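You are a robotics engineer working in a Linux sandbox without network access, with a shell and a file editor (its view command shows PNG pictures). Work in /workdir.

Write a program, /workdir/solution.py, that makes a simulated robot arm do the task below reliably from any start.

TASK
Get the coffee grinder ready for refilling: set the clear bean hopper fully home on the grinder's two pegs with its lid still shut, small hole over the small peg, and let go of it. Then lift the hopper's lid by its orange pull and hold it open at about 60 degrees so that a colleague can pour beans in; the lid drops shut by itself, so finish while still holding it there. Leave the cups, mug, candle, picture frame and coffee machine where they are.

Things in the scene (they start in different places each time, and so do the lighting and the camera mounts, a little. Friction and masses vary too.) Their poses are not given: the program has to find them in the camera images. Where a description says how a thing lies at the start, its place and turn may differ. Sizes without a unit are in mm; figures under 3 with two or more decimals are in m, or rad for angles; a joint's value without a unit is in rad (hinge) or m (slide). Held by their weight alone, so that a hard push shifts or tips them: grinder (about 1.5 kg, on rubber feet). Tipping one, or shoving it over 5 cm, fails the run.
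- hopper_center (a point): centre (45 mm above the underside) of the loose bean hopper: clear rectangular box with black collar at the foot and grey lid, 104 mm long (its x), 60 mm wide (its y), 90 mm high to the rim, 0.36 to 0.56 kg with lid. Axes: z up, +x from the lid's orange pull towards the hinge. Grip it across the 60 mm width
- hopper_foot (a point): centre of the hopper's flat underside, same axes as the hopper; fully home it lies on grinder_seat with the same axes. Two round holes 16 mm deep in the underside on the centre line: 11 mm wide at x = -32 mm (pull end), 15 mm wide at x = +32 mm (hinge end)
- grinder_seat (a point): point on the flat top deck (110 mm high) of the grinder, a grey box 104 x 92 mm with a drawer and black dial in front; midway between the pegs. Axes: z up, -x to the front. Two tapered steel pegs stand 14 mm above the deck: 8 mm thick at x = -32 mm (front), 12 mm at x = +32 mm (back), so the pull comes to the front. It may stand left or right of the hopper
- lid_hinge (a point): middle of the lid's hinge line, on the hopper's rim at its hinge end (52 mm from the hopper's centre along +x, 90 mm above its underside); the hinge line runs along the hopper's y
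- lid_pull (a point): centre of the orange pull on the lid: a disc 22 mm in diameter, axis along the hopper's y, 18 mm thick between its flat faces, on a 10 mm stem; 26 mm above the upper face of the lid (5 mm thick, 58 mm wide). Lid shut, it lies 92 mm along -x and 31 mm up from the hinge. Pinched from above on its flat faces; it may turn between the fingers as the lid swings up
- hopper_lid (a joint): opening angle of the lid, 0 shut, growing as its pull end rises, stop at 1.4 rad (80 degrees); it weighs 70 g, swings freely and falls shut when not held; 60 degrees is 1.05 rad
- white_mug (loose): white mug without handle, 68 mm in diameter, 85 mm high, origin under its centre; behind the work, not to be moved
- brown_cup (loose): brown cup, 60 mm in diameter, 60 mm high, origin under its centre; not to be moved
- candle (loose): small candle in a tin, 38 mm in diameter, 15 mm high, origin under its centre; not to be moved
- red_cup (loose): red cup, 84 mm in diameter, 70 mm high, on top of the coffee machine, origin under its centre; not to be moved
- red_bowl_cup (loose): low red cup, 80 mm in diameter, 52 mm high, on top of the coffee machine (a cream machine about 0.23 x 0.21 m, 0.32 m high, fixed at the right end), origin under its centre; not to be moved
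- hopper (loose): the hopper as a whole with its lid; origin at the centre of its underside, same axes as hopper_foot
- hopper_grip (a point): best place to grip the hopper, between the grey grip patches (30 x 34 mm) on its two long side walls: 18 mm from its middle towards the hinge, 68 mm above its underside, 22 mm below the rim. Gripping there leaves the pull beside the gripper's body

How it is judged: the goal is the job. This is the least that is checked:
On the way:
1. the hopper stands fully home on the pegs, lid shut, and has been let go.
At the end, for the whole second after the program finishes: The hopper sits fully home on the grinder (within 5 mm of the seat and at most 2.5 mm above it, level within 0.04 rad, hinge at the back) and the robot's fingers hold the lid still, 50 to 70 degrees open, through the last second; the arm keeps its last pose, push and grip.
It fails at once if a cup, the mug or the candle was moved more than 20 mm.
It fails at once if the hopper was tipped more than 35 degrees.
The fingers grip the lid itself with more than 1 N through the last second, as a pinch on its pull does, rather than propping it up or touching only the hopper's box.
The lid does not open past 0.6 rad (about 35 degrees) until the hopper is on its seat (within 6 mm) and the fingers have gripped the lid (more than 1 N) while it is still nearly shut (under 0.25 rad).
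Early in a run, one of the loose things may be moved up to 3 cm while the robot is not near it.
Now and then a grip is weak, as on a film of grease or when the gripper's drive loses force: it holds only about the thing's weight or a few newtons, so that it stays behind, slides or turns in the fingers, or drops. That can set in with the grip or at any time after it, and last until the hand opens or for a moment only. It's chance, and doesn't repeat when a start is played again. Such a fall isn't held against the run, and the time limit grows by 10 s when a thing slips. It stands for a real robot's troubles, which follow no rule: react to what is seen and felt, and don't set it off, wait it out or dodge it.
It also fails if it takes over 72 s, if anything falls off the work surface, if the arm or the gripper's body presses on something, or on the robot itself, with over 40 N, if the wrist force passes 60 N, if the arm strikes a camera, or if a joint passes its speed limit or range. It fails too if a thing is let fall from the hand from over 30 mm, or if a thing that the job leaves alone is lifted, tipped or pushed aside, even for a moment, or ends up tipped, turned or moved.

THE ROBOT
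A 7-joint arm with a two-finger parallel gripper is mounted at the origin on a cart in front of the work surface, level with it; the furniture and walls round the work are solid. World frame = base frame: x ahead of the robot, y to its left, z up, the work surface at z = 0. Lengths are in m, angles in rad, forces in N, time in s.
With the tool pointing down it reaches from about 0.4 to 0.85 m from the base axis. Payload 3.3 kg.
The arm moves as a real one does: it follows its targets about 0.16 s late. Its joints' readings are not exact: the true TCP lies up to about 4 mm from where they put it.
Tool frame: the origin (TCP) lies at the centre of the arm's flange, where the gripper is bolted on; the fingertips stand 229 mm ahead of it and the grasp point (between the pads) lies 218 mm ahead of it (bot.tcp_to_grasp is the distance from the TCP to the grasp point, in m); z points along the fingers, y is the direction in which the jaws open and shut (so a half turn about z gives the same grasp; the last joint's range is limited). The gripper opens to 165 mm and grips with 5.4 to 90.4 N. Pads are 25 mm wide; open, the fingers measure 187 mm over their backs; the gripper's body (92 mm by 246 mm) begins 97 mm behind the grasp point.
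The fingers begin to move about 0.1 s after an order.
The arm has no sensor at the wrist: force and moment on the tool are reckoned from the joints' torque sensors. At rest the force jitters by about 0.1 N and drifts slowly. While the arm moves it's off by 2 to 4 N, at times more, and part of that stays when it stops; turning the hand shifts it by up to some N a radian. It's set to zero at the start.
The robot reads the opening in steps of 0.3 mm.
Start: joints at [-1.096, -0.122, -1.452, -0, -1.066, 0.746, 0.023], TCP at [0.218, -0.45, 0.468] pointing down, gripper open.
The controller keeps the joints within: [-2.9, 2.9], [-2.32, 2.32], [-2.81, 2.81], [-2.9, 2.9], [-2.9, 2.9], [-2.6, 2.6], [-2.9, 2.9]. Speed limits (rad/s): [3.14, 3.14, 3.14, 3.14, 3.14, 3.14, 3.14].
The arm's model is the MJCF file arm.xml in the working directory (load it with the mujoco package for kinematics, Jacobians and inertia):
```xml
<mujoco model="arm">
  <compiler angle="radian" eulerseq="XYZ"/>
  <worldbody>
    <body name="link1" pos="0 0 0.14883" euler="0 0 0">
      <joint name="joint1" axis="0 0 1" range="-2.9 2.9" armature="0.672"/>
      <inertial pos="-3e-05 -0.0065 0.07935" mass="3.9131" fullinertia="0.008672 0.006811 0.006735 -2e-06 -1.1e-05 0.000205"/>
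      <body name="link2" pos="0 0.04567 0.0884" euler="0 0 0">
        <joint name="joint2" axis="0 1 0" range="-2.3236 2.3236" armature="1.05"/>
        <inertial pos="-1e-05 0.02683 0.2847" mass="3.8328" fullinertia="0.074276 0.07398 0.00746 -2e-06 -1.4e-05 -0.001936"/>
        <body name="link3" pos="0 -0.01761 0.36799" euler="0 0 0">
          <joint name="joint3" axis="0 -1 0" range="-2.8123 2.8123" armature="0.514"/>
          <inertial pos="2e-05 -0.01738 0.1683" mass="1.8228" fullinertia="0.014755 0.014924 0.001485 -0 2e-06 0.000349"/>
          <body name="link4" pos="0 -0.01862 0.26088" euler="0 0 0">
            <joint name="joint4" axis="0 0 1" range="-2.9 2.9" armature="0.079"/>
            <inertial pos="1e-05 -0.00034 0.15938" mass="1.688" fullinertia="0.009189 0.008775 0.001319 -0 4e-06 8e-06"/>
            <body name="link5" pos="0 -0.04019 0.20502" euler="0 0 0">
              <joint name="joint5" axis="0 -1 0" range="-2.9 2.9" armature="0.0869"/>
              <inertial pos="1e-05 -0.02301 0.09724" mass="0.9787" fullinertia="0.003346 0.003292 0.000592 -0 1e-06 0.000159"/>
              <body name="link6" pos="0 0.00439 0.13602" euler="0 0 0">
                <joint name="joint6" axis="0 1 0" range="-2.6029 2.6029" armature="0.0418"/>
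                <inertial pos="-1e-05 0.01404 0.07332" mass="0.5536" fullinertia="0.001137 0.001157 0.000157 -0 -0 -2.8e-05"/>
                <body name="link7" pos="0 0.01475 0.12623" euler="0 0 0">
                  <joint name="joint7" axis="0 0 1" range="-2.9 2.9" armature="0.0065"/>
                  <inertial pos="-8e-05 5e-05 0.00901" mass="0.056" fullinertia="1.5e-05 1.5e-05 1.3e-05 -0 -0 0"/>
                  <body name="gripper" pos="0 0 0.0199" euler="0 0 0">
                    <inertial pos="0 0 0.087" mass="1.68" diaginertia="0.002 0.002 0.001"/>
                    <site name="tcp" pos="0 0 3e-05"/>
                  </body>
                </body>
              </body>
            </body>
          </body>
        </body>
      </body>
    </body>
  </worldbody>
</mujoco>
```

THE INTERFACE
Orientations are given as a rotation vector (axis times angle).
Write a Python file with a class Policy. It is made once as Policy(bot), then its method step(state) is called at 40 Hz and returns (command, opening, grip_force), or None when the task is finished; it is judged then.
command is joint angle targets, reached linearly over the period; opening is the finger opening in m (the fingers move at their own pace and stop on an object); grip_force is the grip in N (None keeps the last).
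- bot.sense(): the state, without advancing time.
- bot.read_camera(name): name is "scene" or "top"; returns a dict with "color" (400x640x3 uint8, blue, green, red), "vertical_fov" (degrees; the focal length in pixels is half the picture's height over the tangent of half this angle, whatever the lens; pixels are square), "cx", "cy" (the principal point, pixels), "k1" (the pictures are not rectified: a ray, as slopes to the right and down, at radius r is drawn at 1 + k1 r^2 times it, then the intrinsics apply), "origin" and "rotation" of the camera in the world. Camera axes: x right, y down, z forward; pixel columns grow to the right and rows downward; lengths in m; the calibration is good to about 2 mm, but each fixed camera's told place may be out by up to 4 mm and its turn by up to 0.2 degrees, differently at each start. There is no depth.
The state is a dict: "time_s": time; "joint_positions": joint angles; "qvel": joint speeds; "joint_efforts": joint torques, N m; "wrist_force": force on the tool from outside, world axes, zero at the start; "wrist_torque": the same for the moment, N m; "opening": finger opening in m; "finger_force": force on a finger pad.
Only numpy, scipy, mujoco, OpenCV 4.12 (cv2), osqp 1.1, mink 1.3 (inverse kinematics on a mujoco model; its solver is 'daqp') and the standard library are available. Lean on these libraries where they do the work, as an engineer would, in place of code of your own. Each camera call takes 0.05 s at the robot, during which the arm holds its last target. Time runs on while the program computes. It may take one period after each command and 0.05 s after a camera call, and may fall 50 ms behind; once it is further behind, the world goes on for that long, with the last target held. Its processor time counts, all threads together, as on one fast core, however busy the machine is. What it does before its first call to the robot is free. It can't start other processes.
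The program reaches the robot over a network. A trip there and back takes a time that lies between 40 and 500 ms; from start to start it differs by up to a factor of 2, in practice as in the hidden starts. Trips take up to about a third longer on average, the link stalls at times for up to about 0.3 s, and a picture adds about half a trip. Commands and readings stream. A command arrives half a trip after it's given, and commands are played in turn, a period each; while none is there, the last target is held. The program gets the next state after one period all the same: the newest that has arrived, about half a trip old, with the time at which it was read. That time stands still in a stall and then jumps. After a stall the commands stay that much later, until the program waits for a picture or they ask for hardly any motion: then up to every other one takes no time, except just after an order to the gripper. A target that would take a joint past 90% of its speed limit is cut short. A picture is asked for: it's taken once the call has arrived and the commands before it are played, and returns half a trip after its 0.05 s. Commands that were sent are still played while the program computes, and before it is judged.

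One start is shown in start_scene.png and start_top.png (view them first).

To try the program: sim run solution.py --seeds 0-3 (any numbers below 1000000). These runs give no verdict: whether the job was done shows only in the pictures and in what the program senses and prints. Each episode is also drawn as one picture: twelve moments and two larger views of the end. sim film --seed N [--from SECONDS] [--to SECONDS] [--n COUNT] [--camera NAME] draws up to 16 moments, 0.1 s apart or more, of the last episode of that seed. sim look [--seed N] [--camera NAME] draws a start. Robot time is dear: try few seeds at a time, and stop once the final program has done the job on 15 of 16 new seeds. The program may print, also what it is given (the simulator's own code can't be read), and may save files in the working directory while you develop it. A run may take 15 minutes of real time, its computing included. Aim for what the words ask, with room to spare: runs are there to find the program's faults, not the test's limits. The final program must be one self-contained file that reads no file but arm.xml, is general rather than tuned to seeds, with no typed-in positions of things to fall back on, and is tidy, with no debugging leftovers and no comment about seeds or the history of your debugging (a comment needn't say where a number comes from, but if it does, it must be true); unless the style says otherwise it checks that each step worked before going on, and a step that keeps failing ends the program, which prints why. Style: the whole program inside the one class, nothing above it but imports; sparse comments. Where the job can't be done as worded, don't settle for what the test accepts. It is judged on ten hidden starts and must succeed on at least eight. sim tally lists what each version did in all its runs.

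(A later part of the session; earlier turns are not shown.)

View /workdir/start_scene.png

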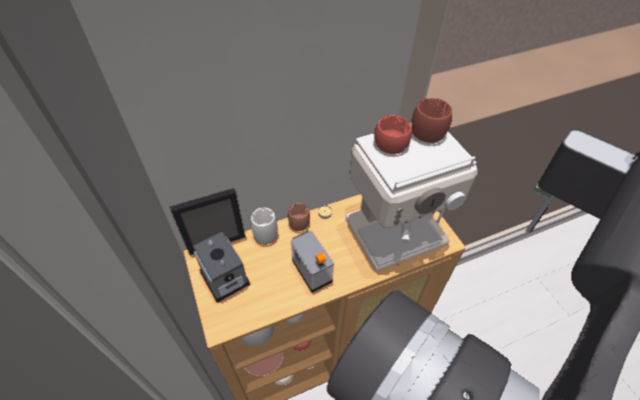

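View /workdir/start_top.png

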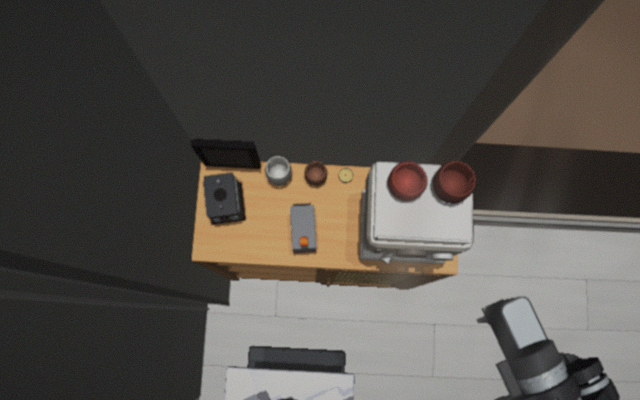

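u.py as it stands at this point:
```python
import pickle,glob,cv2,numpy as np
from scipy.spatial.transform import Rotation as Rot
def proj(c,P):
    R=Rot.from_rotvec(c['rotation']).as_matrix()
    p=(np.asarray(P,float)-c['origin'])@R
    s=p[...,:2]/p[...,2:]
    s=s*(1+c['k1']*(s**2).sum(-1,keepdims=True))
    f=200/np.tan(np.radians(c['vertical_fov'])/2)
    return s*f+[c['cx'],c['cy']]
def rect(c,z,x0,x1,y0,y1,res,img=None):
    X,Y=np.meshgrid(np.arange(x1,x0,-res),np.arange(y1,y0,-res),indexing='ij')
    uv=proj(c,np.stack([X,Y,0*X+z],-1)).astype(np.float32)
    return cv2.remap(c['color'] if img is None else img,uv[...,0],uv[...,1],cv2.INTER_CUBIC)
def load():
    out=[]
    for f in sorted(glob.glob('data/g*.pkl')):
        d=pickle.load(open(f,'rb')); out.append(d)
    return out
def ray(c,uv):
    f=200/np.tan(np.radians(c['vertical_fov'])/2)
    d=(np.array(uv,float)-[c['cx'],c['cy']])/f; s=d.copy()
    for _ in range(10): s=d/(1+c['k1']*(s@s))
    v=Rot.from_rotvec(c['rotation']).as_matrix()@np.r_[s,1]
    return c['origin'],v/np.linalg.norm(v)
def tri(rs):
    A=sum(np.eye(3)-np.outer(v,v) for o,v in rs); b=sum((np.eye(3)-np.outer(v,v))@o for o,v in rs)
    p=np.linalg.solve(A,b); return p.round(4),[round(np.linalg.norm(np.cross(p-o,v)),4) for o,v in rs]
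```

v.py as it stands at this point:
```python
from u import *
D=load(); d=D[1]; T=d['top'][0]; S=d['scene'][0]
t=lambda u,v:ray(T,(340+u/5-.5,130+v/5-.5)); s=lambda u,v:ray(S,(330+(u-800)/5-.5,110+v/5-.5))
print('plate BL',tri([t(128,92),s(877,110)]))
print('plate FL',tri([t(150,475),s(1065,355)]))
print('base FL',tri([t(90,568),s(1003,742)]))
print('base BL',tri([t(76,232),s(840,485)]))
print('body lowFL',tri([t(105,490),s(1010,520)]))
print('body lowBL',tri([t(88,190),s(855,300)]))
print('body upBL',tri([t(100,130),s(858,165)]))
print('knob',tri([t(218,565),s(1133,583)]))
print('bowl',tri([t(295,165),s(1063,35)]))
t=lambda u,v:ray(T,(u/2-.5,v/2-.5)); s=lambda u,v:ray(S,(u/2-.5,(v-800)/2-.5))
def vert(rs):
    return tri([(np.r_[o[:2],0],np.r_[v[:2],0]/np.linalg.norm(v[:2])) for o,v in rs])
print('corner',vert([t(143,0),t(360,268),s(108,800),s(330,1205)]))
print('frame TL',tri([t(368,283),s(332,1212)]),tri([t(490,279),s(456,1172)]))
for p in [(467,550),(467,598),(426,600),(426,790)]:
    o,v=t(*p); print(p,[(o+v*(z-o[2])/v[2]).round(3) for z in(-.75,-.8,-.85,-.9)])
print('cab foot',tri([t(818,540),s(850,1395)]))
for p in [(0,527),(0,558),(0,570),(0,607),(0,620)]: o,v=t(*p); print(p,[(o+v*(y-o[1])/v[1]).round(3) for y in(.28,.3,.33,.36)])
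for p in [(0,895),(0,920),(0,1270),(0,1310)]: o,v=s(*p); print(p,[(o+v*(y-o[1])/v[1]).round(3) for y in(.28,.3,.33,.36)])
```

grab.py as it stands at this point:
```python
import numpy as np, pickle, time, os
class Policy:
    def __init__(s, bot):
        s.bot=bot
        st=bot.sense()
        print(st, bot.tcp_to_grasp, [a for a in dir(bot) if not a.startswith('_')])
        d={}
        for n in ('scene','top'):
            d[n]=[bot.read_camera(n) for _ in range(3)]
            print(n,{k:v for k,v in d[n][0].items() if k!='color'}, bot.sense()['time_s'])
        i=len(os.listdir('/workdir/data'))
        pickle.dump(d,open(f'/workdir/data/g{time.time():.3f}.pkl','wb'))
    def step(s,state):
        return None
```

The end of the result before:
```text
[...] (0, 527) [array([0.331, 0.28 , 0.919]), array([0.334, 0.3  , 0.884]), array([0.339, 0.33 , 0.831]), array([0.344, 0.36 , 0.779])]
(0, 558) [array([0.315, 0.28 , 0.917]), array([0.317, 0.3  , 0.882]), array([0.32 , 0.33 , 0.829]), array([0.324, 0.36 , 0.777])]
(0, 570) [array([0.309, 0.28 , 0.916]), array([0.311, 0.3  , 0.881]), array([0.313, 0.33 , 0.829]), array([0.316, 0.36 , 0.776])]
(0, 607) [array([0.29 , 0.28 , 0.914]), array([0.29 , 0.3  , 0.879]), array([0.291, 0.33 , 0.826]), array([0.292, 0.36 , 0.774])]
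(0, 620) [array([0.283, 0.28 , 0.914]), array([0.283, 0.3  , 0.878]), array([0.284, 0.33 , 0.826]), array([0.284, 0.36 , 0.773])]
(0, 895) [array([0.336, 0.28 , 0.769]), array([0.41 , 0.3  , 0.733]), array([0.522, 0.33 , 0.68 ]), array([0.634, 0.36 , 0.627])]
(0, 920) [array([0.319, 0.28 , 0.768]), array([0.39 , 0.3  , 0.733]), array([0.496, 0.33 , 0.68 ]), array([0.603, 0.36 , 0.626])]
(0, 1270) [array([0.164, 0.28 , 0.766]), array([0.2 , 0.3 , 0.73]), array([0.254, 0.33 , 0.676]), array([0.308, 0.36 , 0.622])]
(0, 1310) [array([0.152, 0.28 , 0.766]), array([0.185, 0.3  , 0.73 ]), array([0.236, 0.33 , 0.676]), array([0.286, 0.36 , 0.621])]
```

```bash
cd /workdir; cat > v.py <<'E'
from u import *
import mujoco
D=load()
# wall corner: vertical edge, scan candidates
for n in ('top','scene'):
  for d in D:
    c=d[n][0]; im=np.mean([x['color'] for x in d[n]],0).mean(2).astype(np.float32)
    ys=np.arange(.22,.36,.001); zs=np.linspace(.25,.6 if n=='top' else .5,60)
    out=[]
    for x in (.68,.70,.72):
        Y,Z=np.meshgrid(ys,zs); uv=proj(c,np.stack([0*Y+x,Y,Z],-1)).astype(np.float32)
        p=cv2.remap(im,uv[...,0],uv[...,1],1).mean(0); g=np.abs(p[4:]-p[:-4]); out.append((round(ys[g.argmax()+2],3),round(float(g.max()),1)))
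    print(n,out)
m=mujoco.MjModel.from_xml_path('arm.xml'); da=mujoco.MjData(m); da.qpos[:]=[-1.096,-.1201,-1.452,.0018,-1.067,.7438,.0233]; mujoco.mj_kinematics(m,da)
p=da.site_xpos[0];R=da.site_xmat[0].reshape(3,3);print(p,R)
o=[]
for n,(x0,y0) in (('top',(440,240)),('scene',(480,90))):
    c=D[1][n][0]; im=cv2.resize(c['color'][y0:y0+160,x0:x0+160],None,fx=5,fy=5,interpolation=2)
    def L(a,b,col): 
        u=((proj(c,np.array([p+R@a,p+R@b]))-[x0,y0]+.5)*5).astype(int); cv2.line(im,tuple(u[0]),tuple(u[1]),col,1)
    import itertools
    for lo,hi,col in (([-.046,-.123,.0],[.046,.123,.121],(0,255,0)),([-.0125,-.0935,.121],[.0125,-.0825,.229],(0,0,255)),([-.0125,.0825,.121],[.0125,.0935,.229],(0,0,255))):
        V=np.array(list(itertools.product(*zip(lo,hi))))
        for a,b in itertools.combinations(V,2):
            if (a!=b).sum()==1: L(a,b,col)
    o.append(im)
cv2.imwrite('a.png',np.hstack(o))
E
python v.py
```

View /workdir/a.png

```text
top [(np.float64(0.268), 3.8), (np.float64(0.283), 3.7), (np.float64(0.299), 3.7)]
top [(np.float64(0.261), 5.1), (np.float64(0.276), 5.4), (np.float64(0.291), 5.2)]
top [(np.float64(0.26), 2.6), (np.float64(0.275), 2.7), (np.float64(0.29), 2.7)]
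top [(np.float64(0.258), 0.5), (np.float64(0.228), 0.5), (np.float64(0.289), 0.6)]
top [(np.float64(0.261), 5.8), (np.float64(0.278), 5.5), (np.float64(0.294), 5.4)]
top [(np.float64(0.264), 7.5), (np.float64(0.28), 7.5), (np.float64(0.296), 7.4)]
top [(np.float64(0.263), 1.8), (np.float64(0.278), 1.8), (np.float64(0.295), 1.9)]
scene [(np.float64(0.346), 16.2), (np.float64(0.351), 16.1), (np.float64(0.355), 16.2)]
scene [(np.float64(0.279), 22.9), (np.float64(0.282), 22.5), (np.float64(0.284), 22.7)]
scene [(np.float64(0.274), 7.1), (np.float64(0.276), 7.1), (np.float64(0.278), 6.9)]
scene [(np.float64(0.338), 13.3), (np.float64(0.342), 13.1), (np.float64(0.345), 12.9)]
scene [(np.float64(0.277), 27.5), (np.float64(0.279), 27.6), (np.float64(0.281), 27.4)]
scene [(np.float64(0.277), 22.8), (np.float64(0.279), 22.8), (np.float64(0.281), 22.6)]
scene [(np.float64(0.357), 12.2), (np.float64(0.278), 10.1), (np.float64(0.281), 10.0)]
[ 0.21885955 -0.45015269  0.46641988] [[-0.4366971   0.899608    0.00104861]
 [ 0.89960788  0.43669496  0.00178449]
 [ 0.00114742  0.00172261 -0.99999786]]
```

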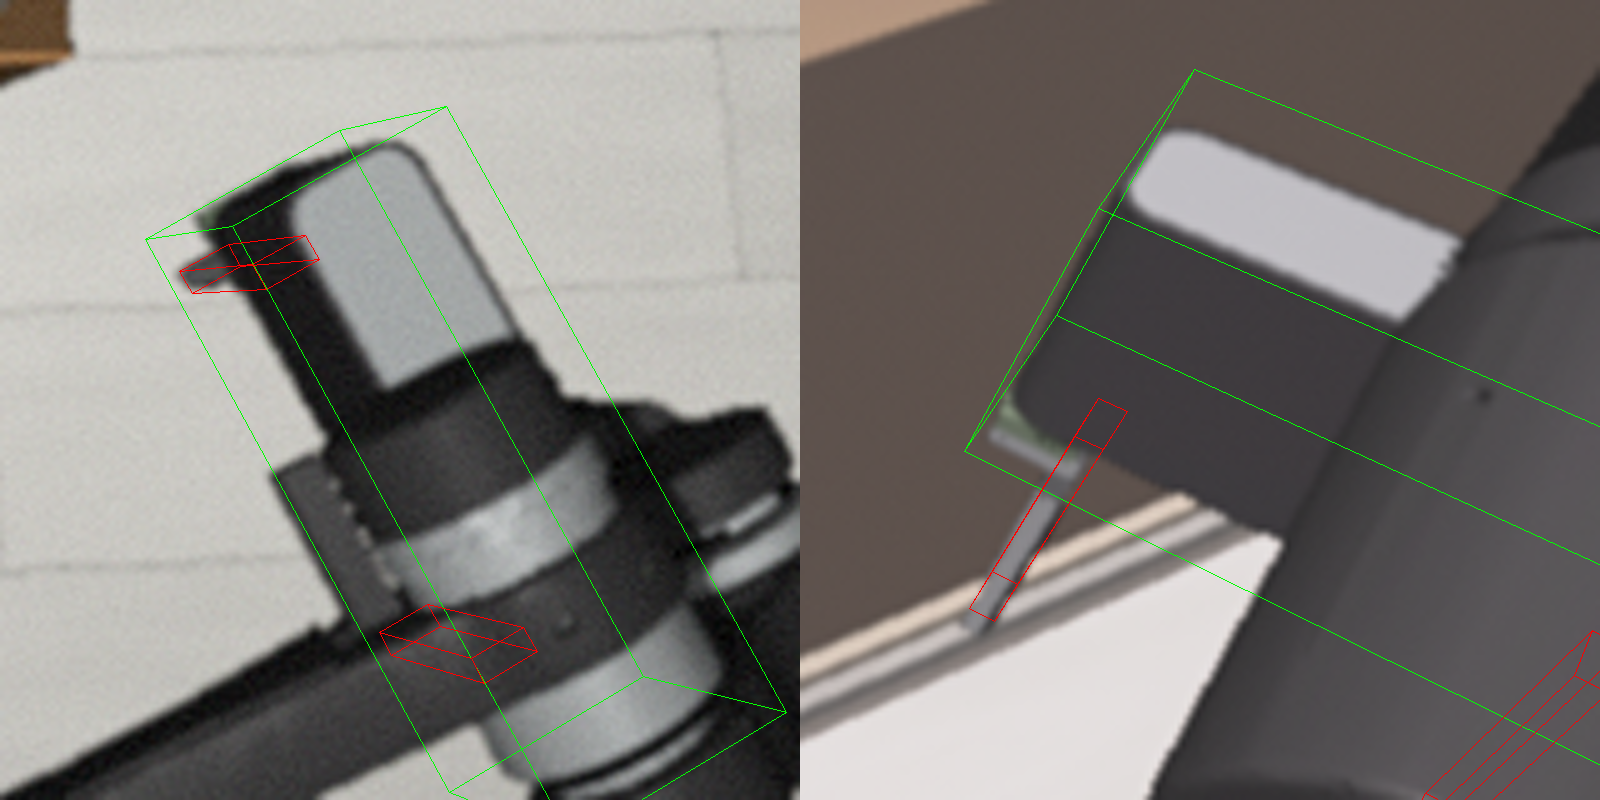

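```bash
cd /workdir; cat > probe.py <<'E'
import numpy as np, mujoco, mink, pickle
from scipy.spatial.transform import Rotation as Rot, Slerp
class Policy:
    def __init__(s, bot):
        s.bot=bot; s.m=mujoco.MjModel.from_xml_path('arm.xml'); s.cfg=mink.Configuration(s.m); s.d=mujoco.MjData(s.m)
        s.task=mink.FrameTask('tcp','site',1,0.5,lm_damping=1e-4); s.post=mink.PostureTask(s.m,np.array([0,1,1,1,1,1,0])*2e-3)
        s.st=bot.sense(); s.q=s.st['joint_positions'].copy(); s.post.set_target(s.q); s.cfg.update(s.q)
        s.p,s.R=s.fk(s.q); s.op=.165; s.g=s.run(); s.pics=[]
    def fk(s,q):
        s.d.qpos[:]=q; mujoco.mj_kinematics(s.m,s.d); R=s.d.site_xmat[0].reshape(3,3).copy(); return s.d.site_xpos[0]+R[:,2]*.2177,R
    def go(s,p,R):
        s.p,s.R=np.array(p),R
        s.task.set_target(mink.SE3.from_rotation_and_translation(mink.SO3.from_matrix(R),s.p-R[:,2]*.2177))
        for _ in range(3): s.cfg.integrate_inplace(mink.solve_ik(s.cfg,[s.task,s.post],1,'daqp',1e-8),1)
        s.q=s.cfg.q.copy()
    def move(s,p,R,T):
        p0=s.p; sl=Slerp([0,1],Rot.from_matrix([s.R,R])); n=int(T*40)
        for i in range(1,n+1):
            u=i/n; u=u**3*(10-15*u+6*u*u); s.go(p0+(np.array(p)-p0)*u,sl(u).as_matrix()); yield
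    def wait(s,T):
        for i in range(int(T*40)): yield
    def pic(s):
        yield from s.wait(.6)
        s.pics.append(dict(top=s.bot.read_camera('top'),scene=s.bot.read_camera('scene'),st=s.bot.sense()))
        print('pic',s.fk(s.bot.sense()['joint_positions'])[0]-s.p, s.q.round(2),s.st['wrist_force'].round(1))
    def touch(s,d,L):
        yield from s.wait(.6)
        f0=s.st['wrist_force'].copy(); p0=s.p; d=np.array(d,float)
        for i in range(int(L/.0003)):
            s.go(s.p+d*.0003,s.R); yield
            f=s.st['wrist_force']-f0
            if i%10==0 or -f@d>3: print(round(s.st['time_s'],2),s.fk(s.st['joint_positions'])[0].round(4),s.p.round(4),f.round(1))
            if -f@d>8: print('HIT'); break
        yield from s.move(p0,s.R,.8)
    def run(s):
        D=lambda yaw: Rot.from_euler('z',yaw).as_matrix()@np.diag([-1.,1,-1])
        yield from s.move([.3,-.15,.36],D(-.5),1.8)
        yield from s.move([.5,.06,.33],D(0),1.8)
        yield from s.pic()
        s.op=.02
        yield from s.move([.5,.14,.30],D(0),1)
        yield from s.pic()
        yield from s.touch([0,1,0],.045)
        yield from s.move([.5,.06,.30],D(0),1)
        yield from s.move([.55,.06,.30],D(np.pi/2),1.8)
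        yield from s.pic()
        yield from s.touch([1,0,0],.05)
        s.op=.1
        yield from s.move([.5,.06,.30],D(np.pi/4),1.2)
        yield from s.pic()
        pickle.dump(s.pics,open('/workdir/data/probe.pkl','wb'))
    def step(s,st):
        s.st=st
        try: next(s.g)
        except StopIteration: return None
        return s.q,s.op,20
E
sim run probe.py --seeds 2; ls pics
sed -i 's/range(3)/range(1)/; /print/d; s/g{time.time():.3f}/g{time.time():.3f}_{d["top"][0]["origin"][0]:.5f}/' grab.py; sim run grab.py --seeds 8-27 | tail -1
```

```text
seed 2: ran (20.74 s)
  peaks (forces smoothed over 0.04 s; joint_speed as a share of its limit): {'wrist_N': 21.0, 'joint_speed': 0.51}
  printed:
    pic [ 1.08417881e-06 -2.50003283e-05  2.72476382e-05] [ 0.14 -0.09 -1.27 -0.   -1.08  0.88  0.14] [ 0.2 -0.8  1.8]
    pic [ 3.05358634e-05  4.86530046e-05 -4.88981592e-06] [ 0.3  -0.06 -1.3  -0.   -1.06  0.84  0.3 ] [-0.8  0.4  1.2]
    7.02 [0.5  0.14 0.3 ] [0.5    0.1403 0.3   ] [ 0.1 -0.   0. ]
    7.27 [0.5001 0.1402 0.2998] [0.5    0.1433 0.3   ] [-0.6  0.2  0.2]
    7.52 [0.5001 0.142  0.2988] [0.5    0.1463 0.3   ] [-0.5  0.5 -0.7]
    7.77 [0.4998 0.1461 0.2991] [0.5    0.1493 0.3   ] [-0.5 -0.  -1.4]
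    8.02 [0.5    0.1496 0.2998] [0.5    0.1523 0.3   ] [ 0.4 -0.9 -1.3]
    8.27 [0.5    0.1526 0.3   ] [0.5    0.1553 0.3   ] [-0.5 -0.3 -1.3]
    8.52 [0.4999 0.1552 0.3   ] [0.5    0.1583 0.3   ] [ 1.3 -3.8 -1. ]
    8.54 [0.4994 0.1551 0.3001] [0.5    0.1586 0.3   ] [ 1.1 -5.  -0.7]
    8.57 [0.4987 0.1549 0.3002] [0.5    0.1589 0.3   ] [-1.4 -6.   1.3]
    8.59 [0.4986 0.1548 0.3003] [0.5    0.1592 0.3   ] [-0.5 -6.2 -0.9]
    8.62 [0.4989 0.1546 0.3004] [0.5    0.1595 0.3   ] [ 0.5 -6.1  0.1]
    8.64 [0.4991 0.1545 0.3005] [0.5    0.1598 0.3   ] [ 0.1 -6.8  0.6]
    8.67 [0.4992 0.1544 0.3005] [0.5    0.1601 0.3   ] [ 0.2 -9.2  0.5]
    HIT
    pic [-2.95853171e-05 -3.67463896e-05 -3.83967009e-05] [ 0.13  0.02 -1.23 -0.   -1.03  0.87 -1.44] [-1.3 -0.5 -0.1]
    13.8 [0.55 0.06 0.3 ] [0.5503 0.06   0.3   ] [-0.1 -0.1 -0.1]
    14.05 [0.5508 0.06   0.3   ] [0.5533 0.06   0.3   ] [-0.2  0.2 -0.5]
    14.3 [0.5536 0.06   0.3   ] [0.5563 0.06   0.3   ] [ 0.3  1.1 -0.2]
    14.55 [0.5566 0.06   0.3   ] [0.5593 0.06   0.3   ] [ 0.3  1.1 -0.2]
    14.8 [0.5596 0.06   0.3   ] [0.5623 0.06   0.3   ] [ 0.   1.4 -0.9]
    15.05 [0.5626 0.06   0.3   ] [0.5653 0.06   0.3   ] [-0.2  2.1 -0.1]
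    15.3 [0.5656 0.06   0.3   ] [0.5683 0.06   0.3   ] [-0.6  2.1 -0.3]
    15.55 [0.5686 0.06   0.3   ] [0.5713 0.06   0.3   ] [-0.6  2.6  1.6]
    15.8 [0.5716 0.06   0.3   ] [0.5743 0.06   0.3   ] [-1.1  2.5  0.6]
    16.05 [0.5746 0.06   0.3   ] [0.5773 0.06   0.3   ] [-1.5  2.7  2. ]
    16.3 [0.5758 0.06   0.3001] [0.5803 0.06   0.3   ] [-4.2  1.7  1.9]
    16.32 [0.5757 0.0601 0.3002] [0.5806 0.06   0.3   ] [-6.9  1.7  1.7]
    16.35 [0.5755 0.0602 0.3003] [0.5809 0.06   0.3   ] [-9.9  0.1  2.3]
    HIT
    pic [ 2.24776769e-04  4.05246319e-04 -1.00387827e-05] [ 0.14 -0.1  -1.34 -0.   -1.08  0.83 -0.64] [-0.7  2.1 -0.7]
seed 2 drawn, picture: /workdir/pics/film_9_2.png
1 run
film_9_2.png
look_1.png
20 run
```

View /workdir/pics/film_9_2.png

```bash
cd /workdir; cat > v.py <<'E'
from u import *
P=pickle.load(open('data/probe.pkl','rb'))
cv2.imwrite('a.png',np.vstack([np.hstack([cv2.resize(p['top']['color'][80:330,130:450],None,fx=2,fy=2,interpolation=2),cv2.resize(p['scene']['color'][80:330,130:450],None,fx=2,fy=2,interpolation=2)]) for p in P]))
D=load(); print(len(D))
r=[rect(d['top'][0],0.1,0.38,0.72,-0.2,0.32,0.0015) for d in D]
while len(r)%4: r.append(0*r[0])
cv2.imwrite('b.png',np.vstack([np.hstack(r[i:i+4]) for i in range(0,len(r),4)]))
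E
python v.py
```

View /workdir/a.png

View /workdir/b.png

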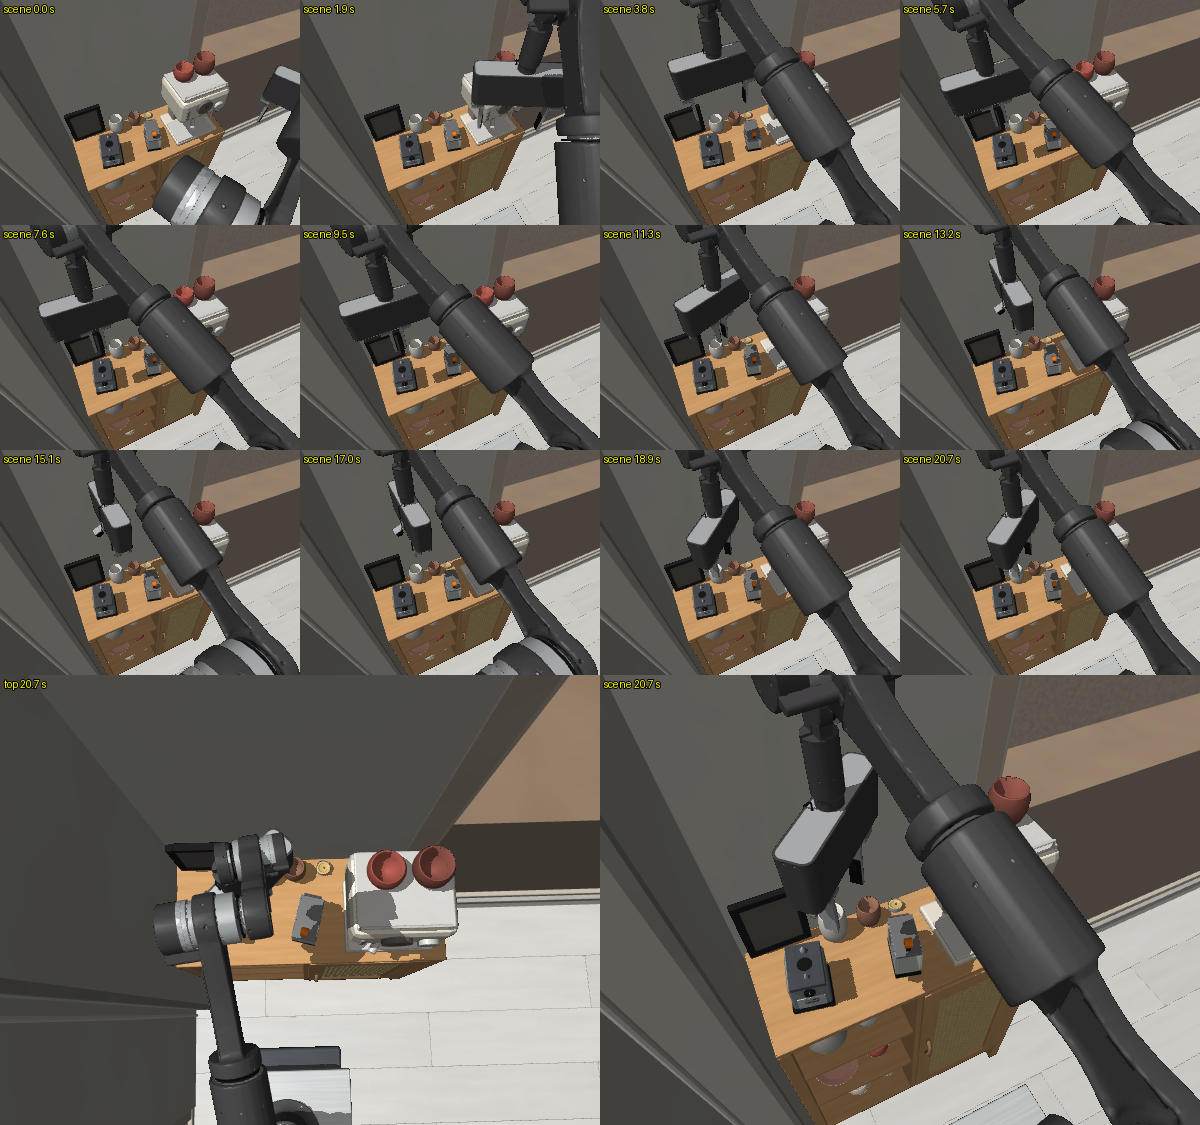

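```text
27
```

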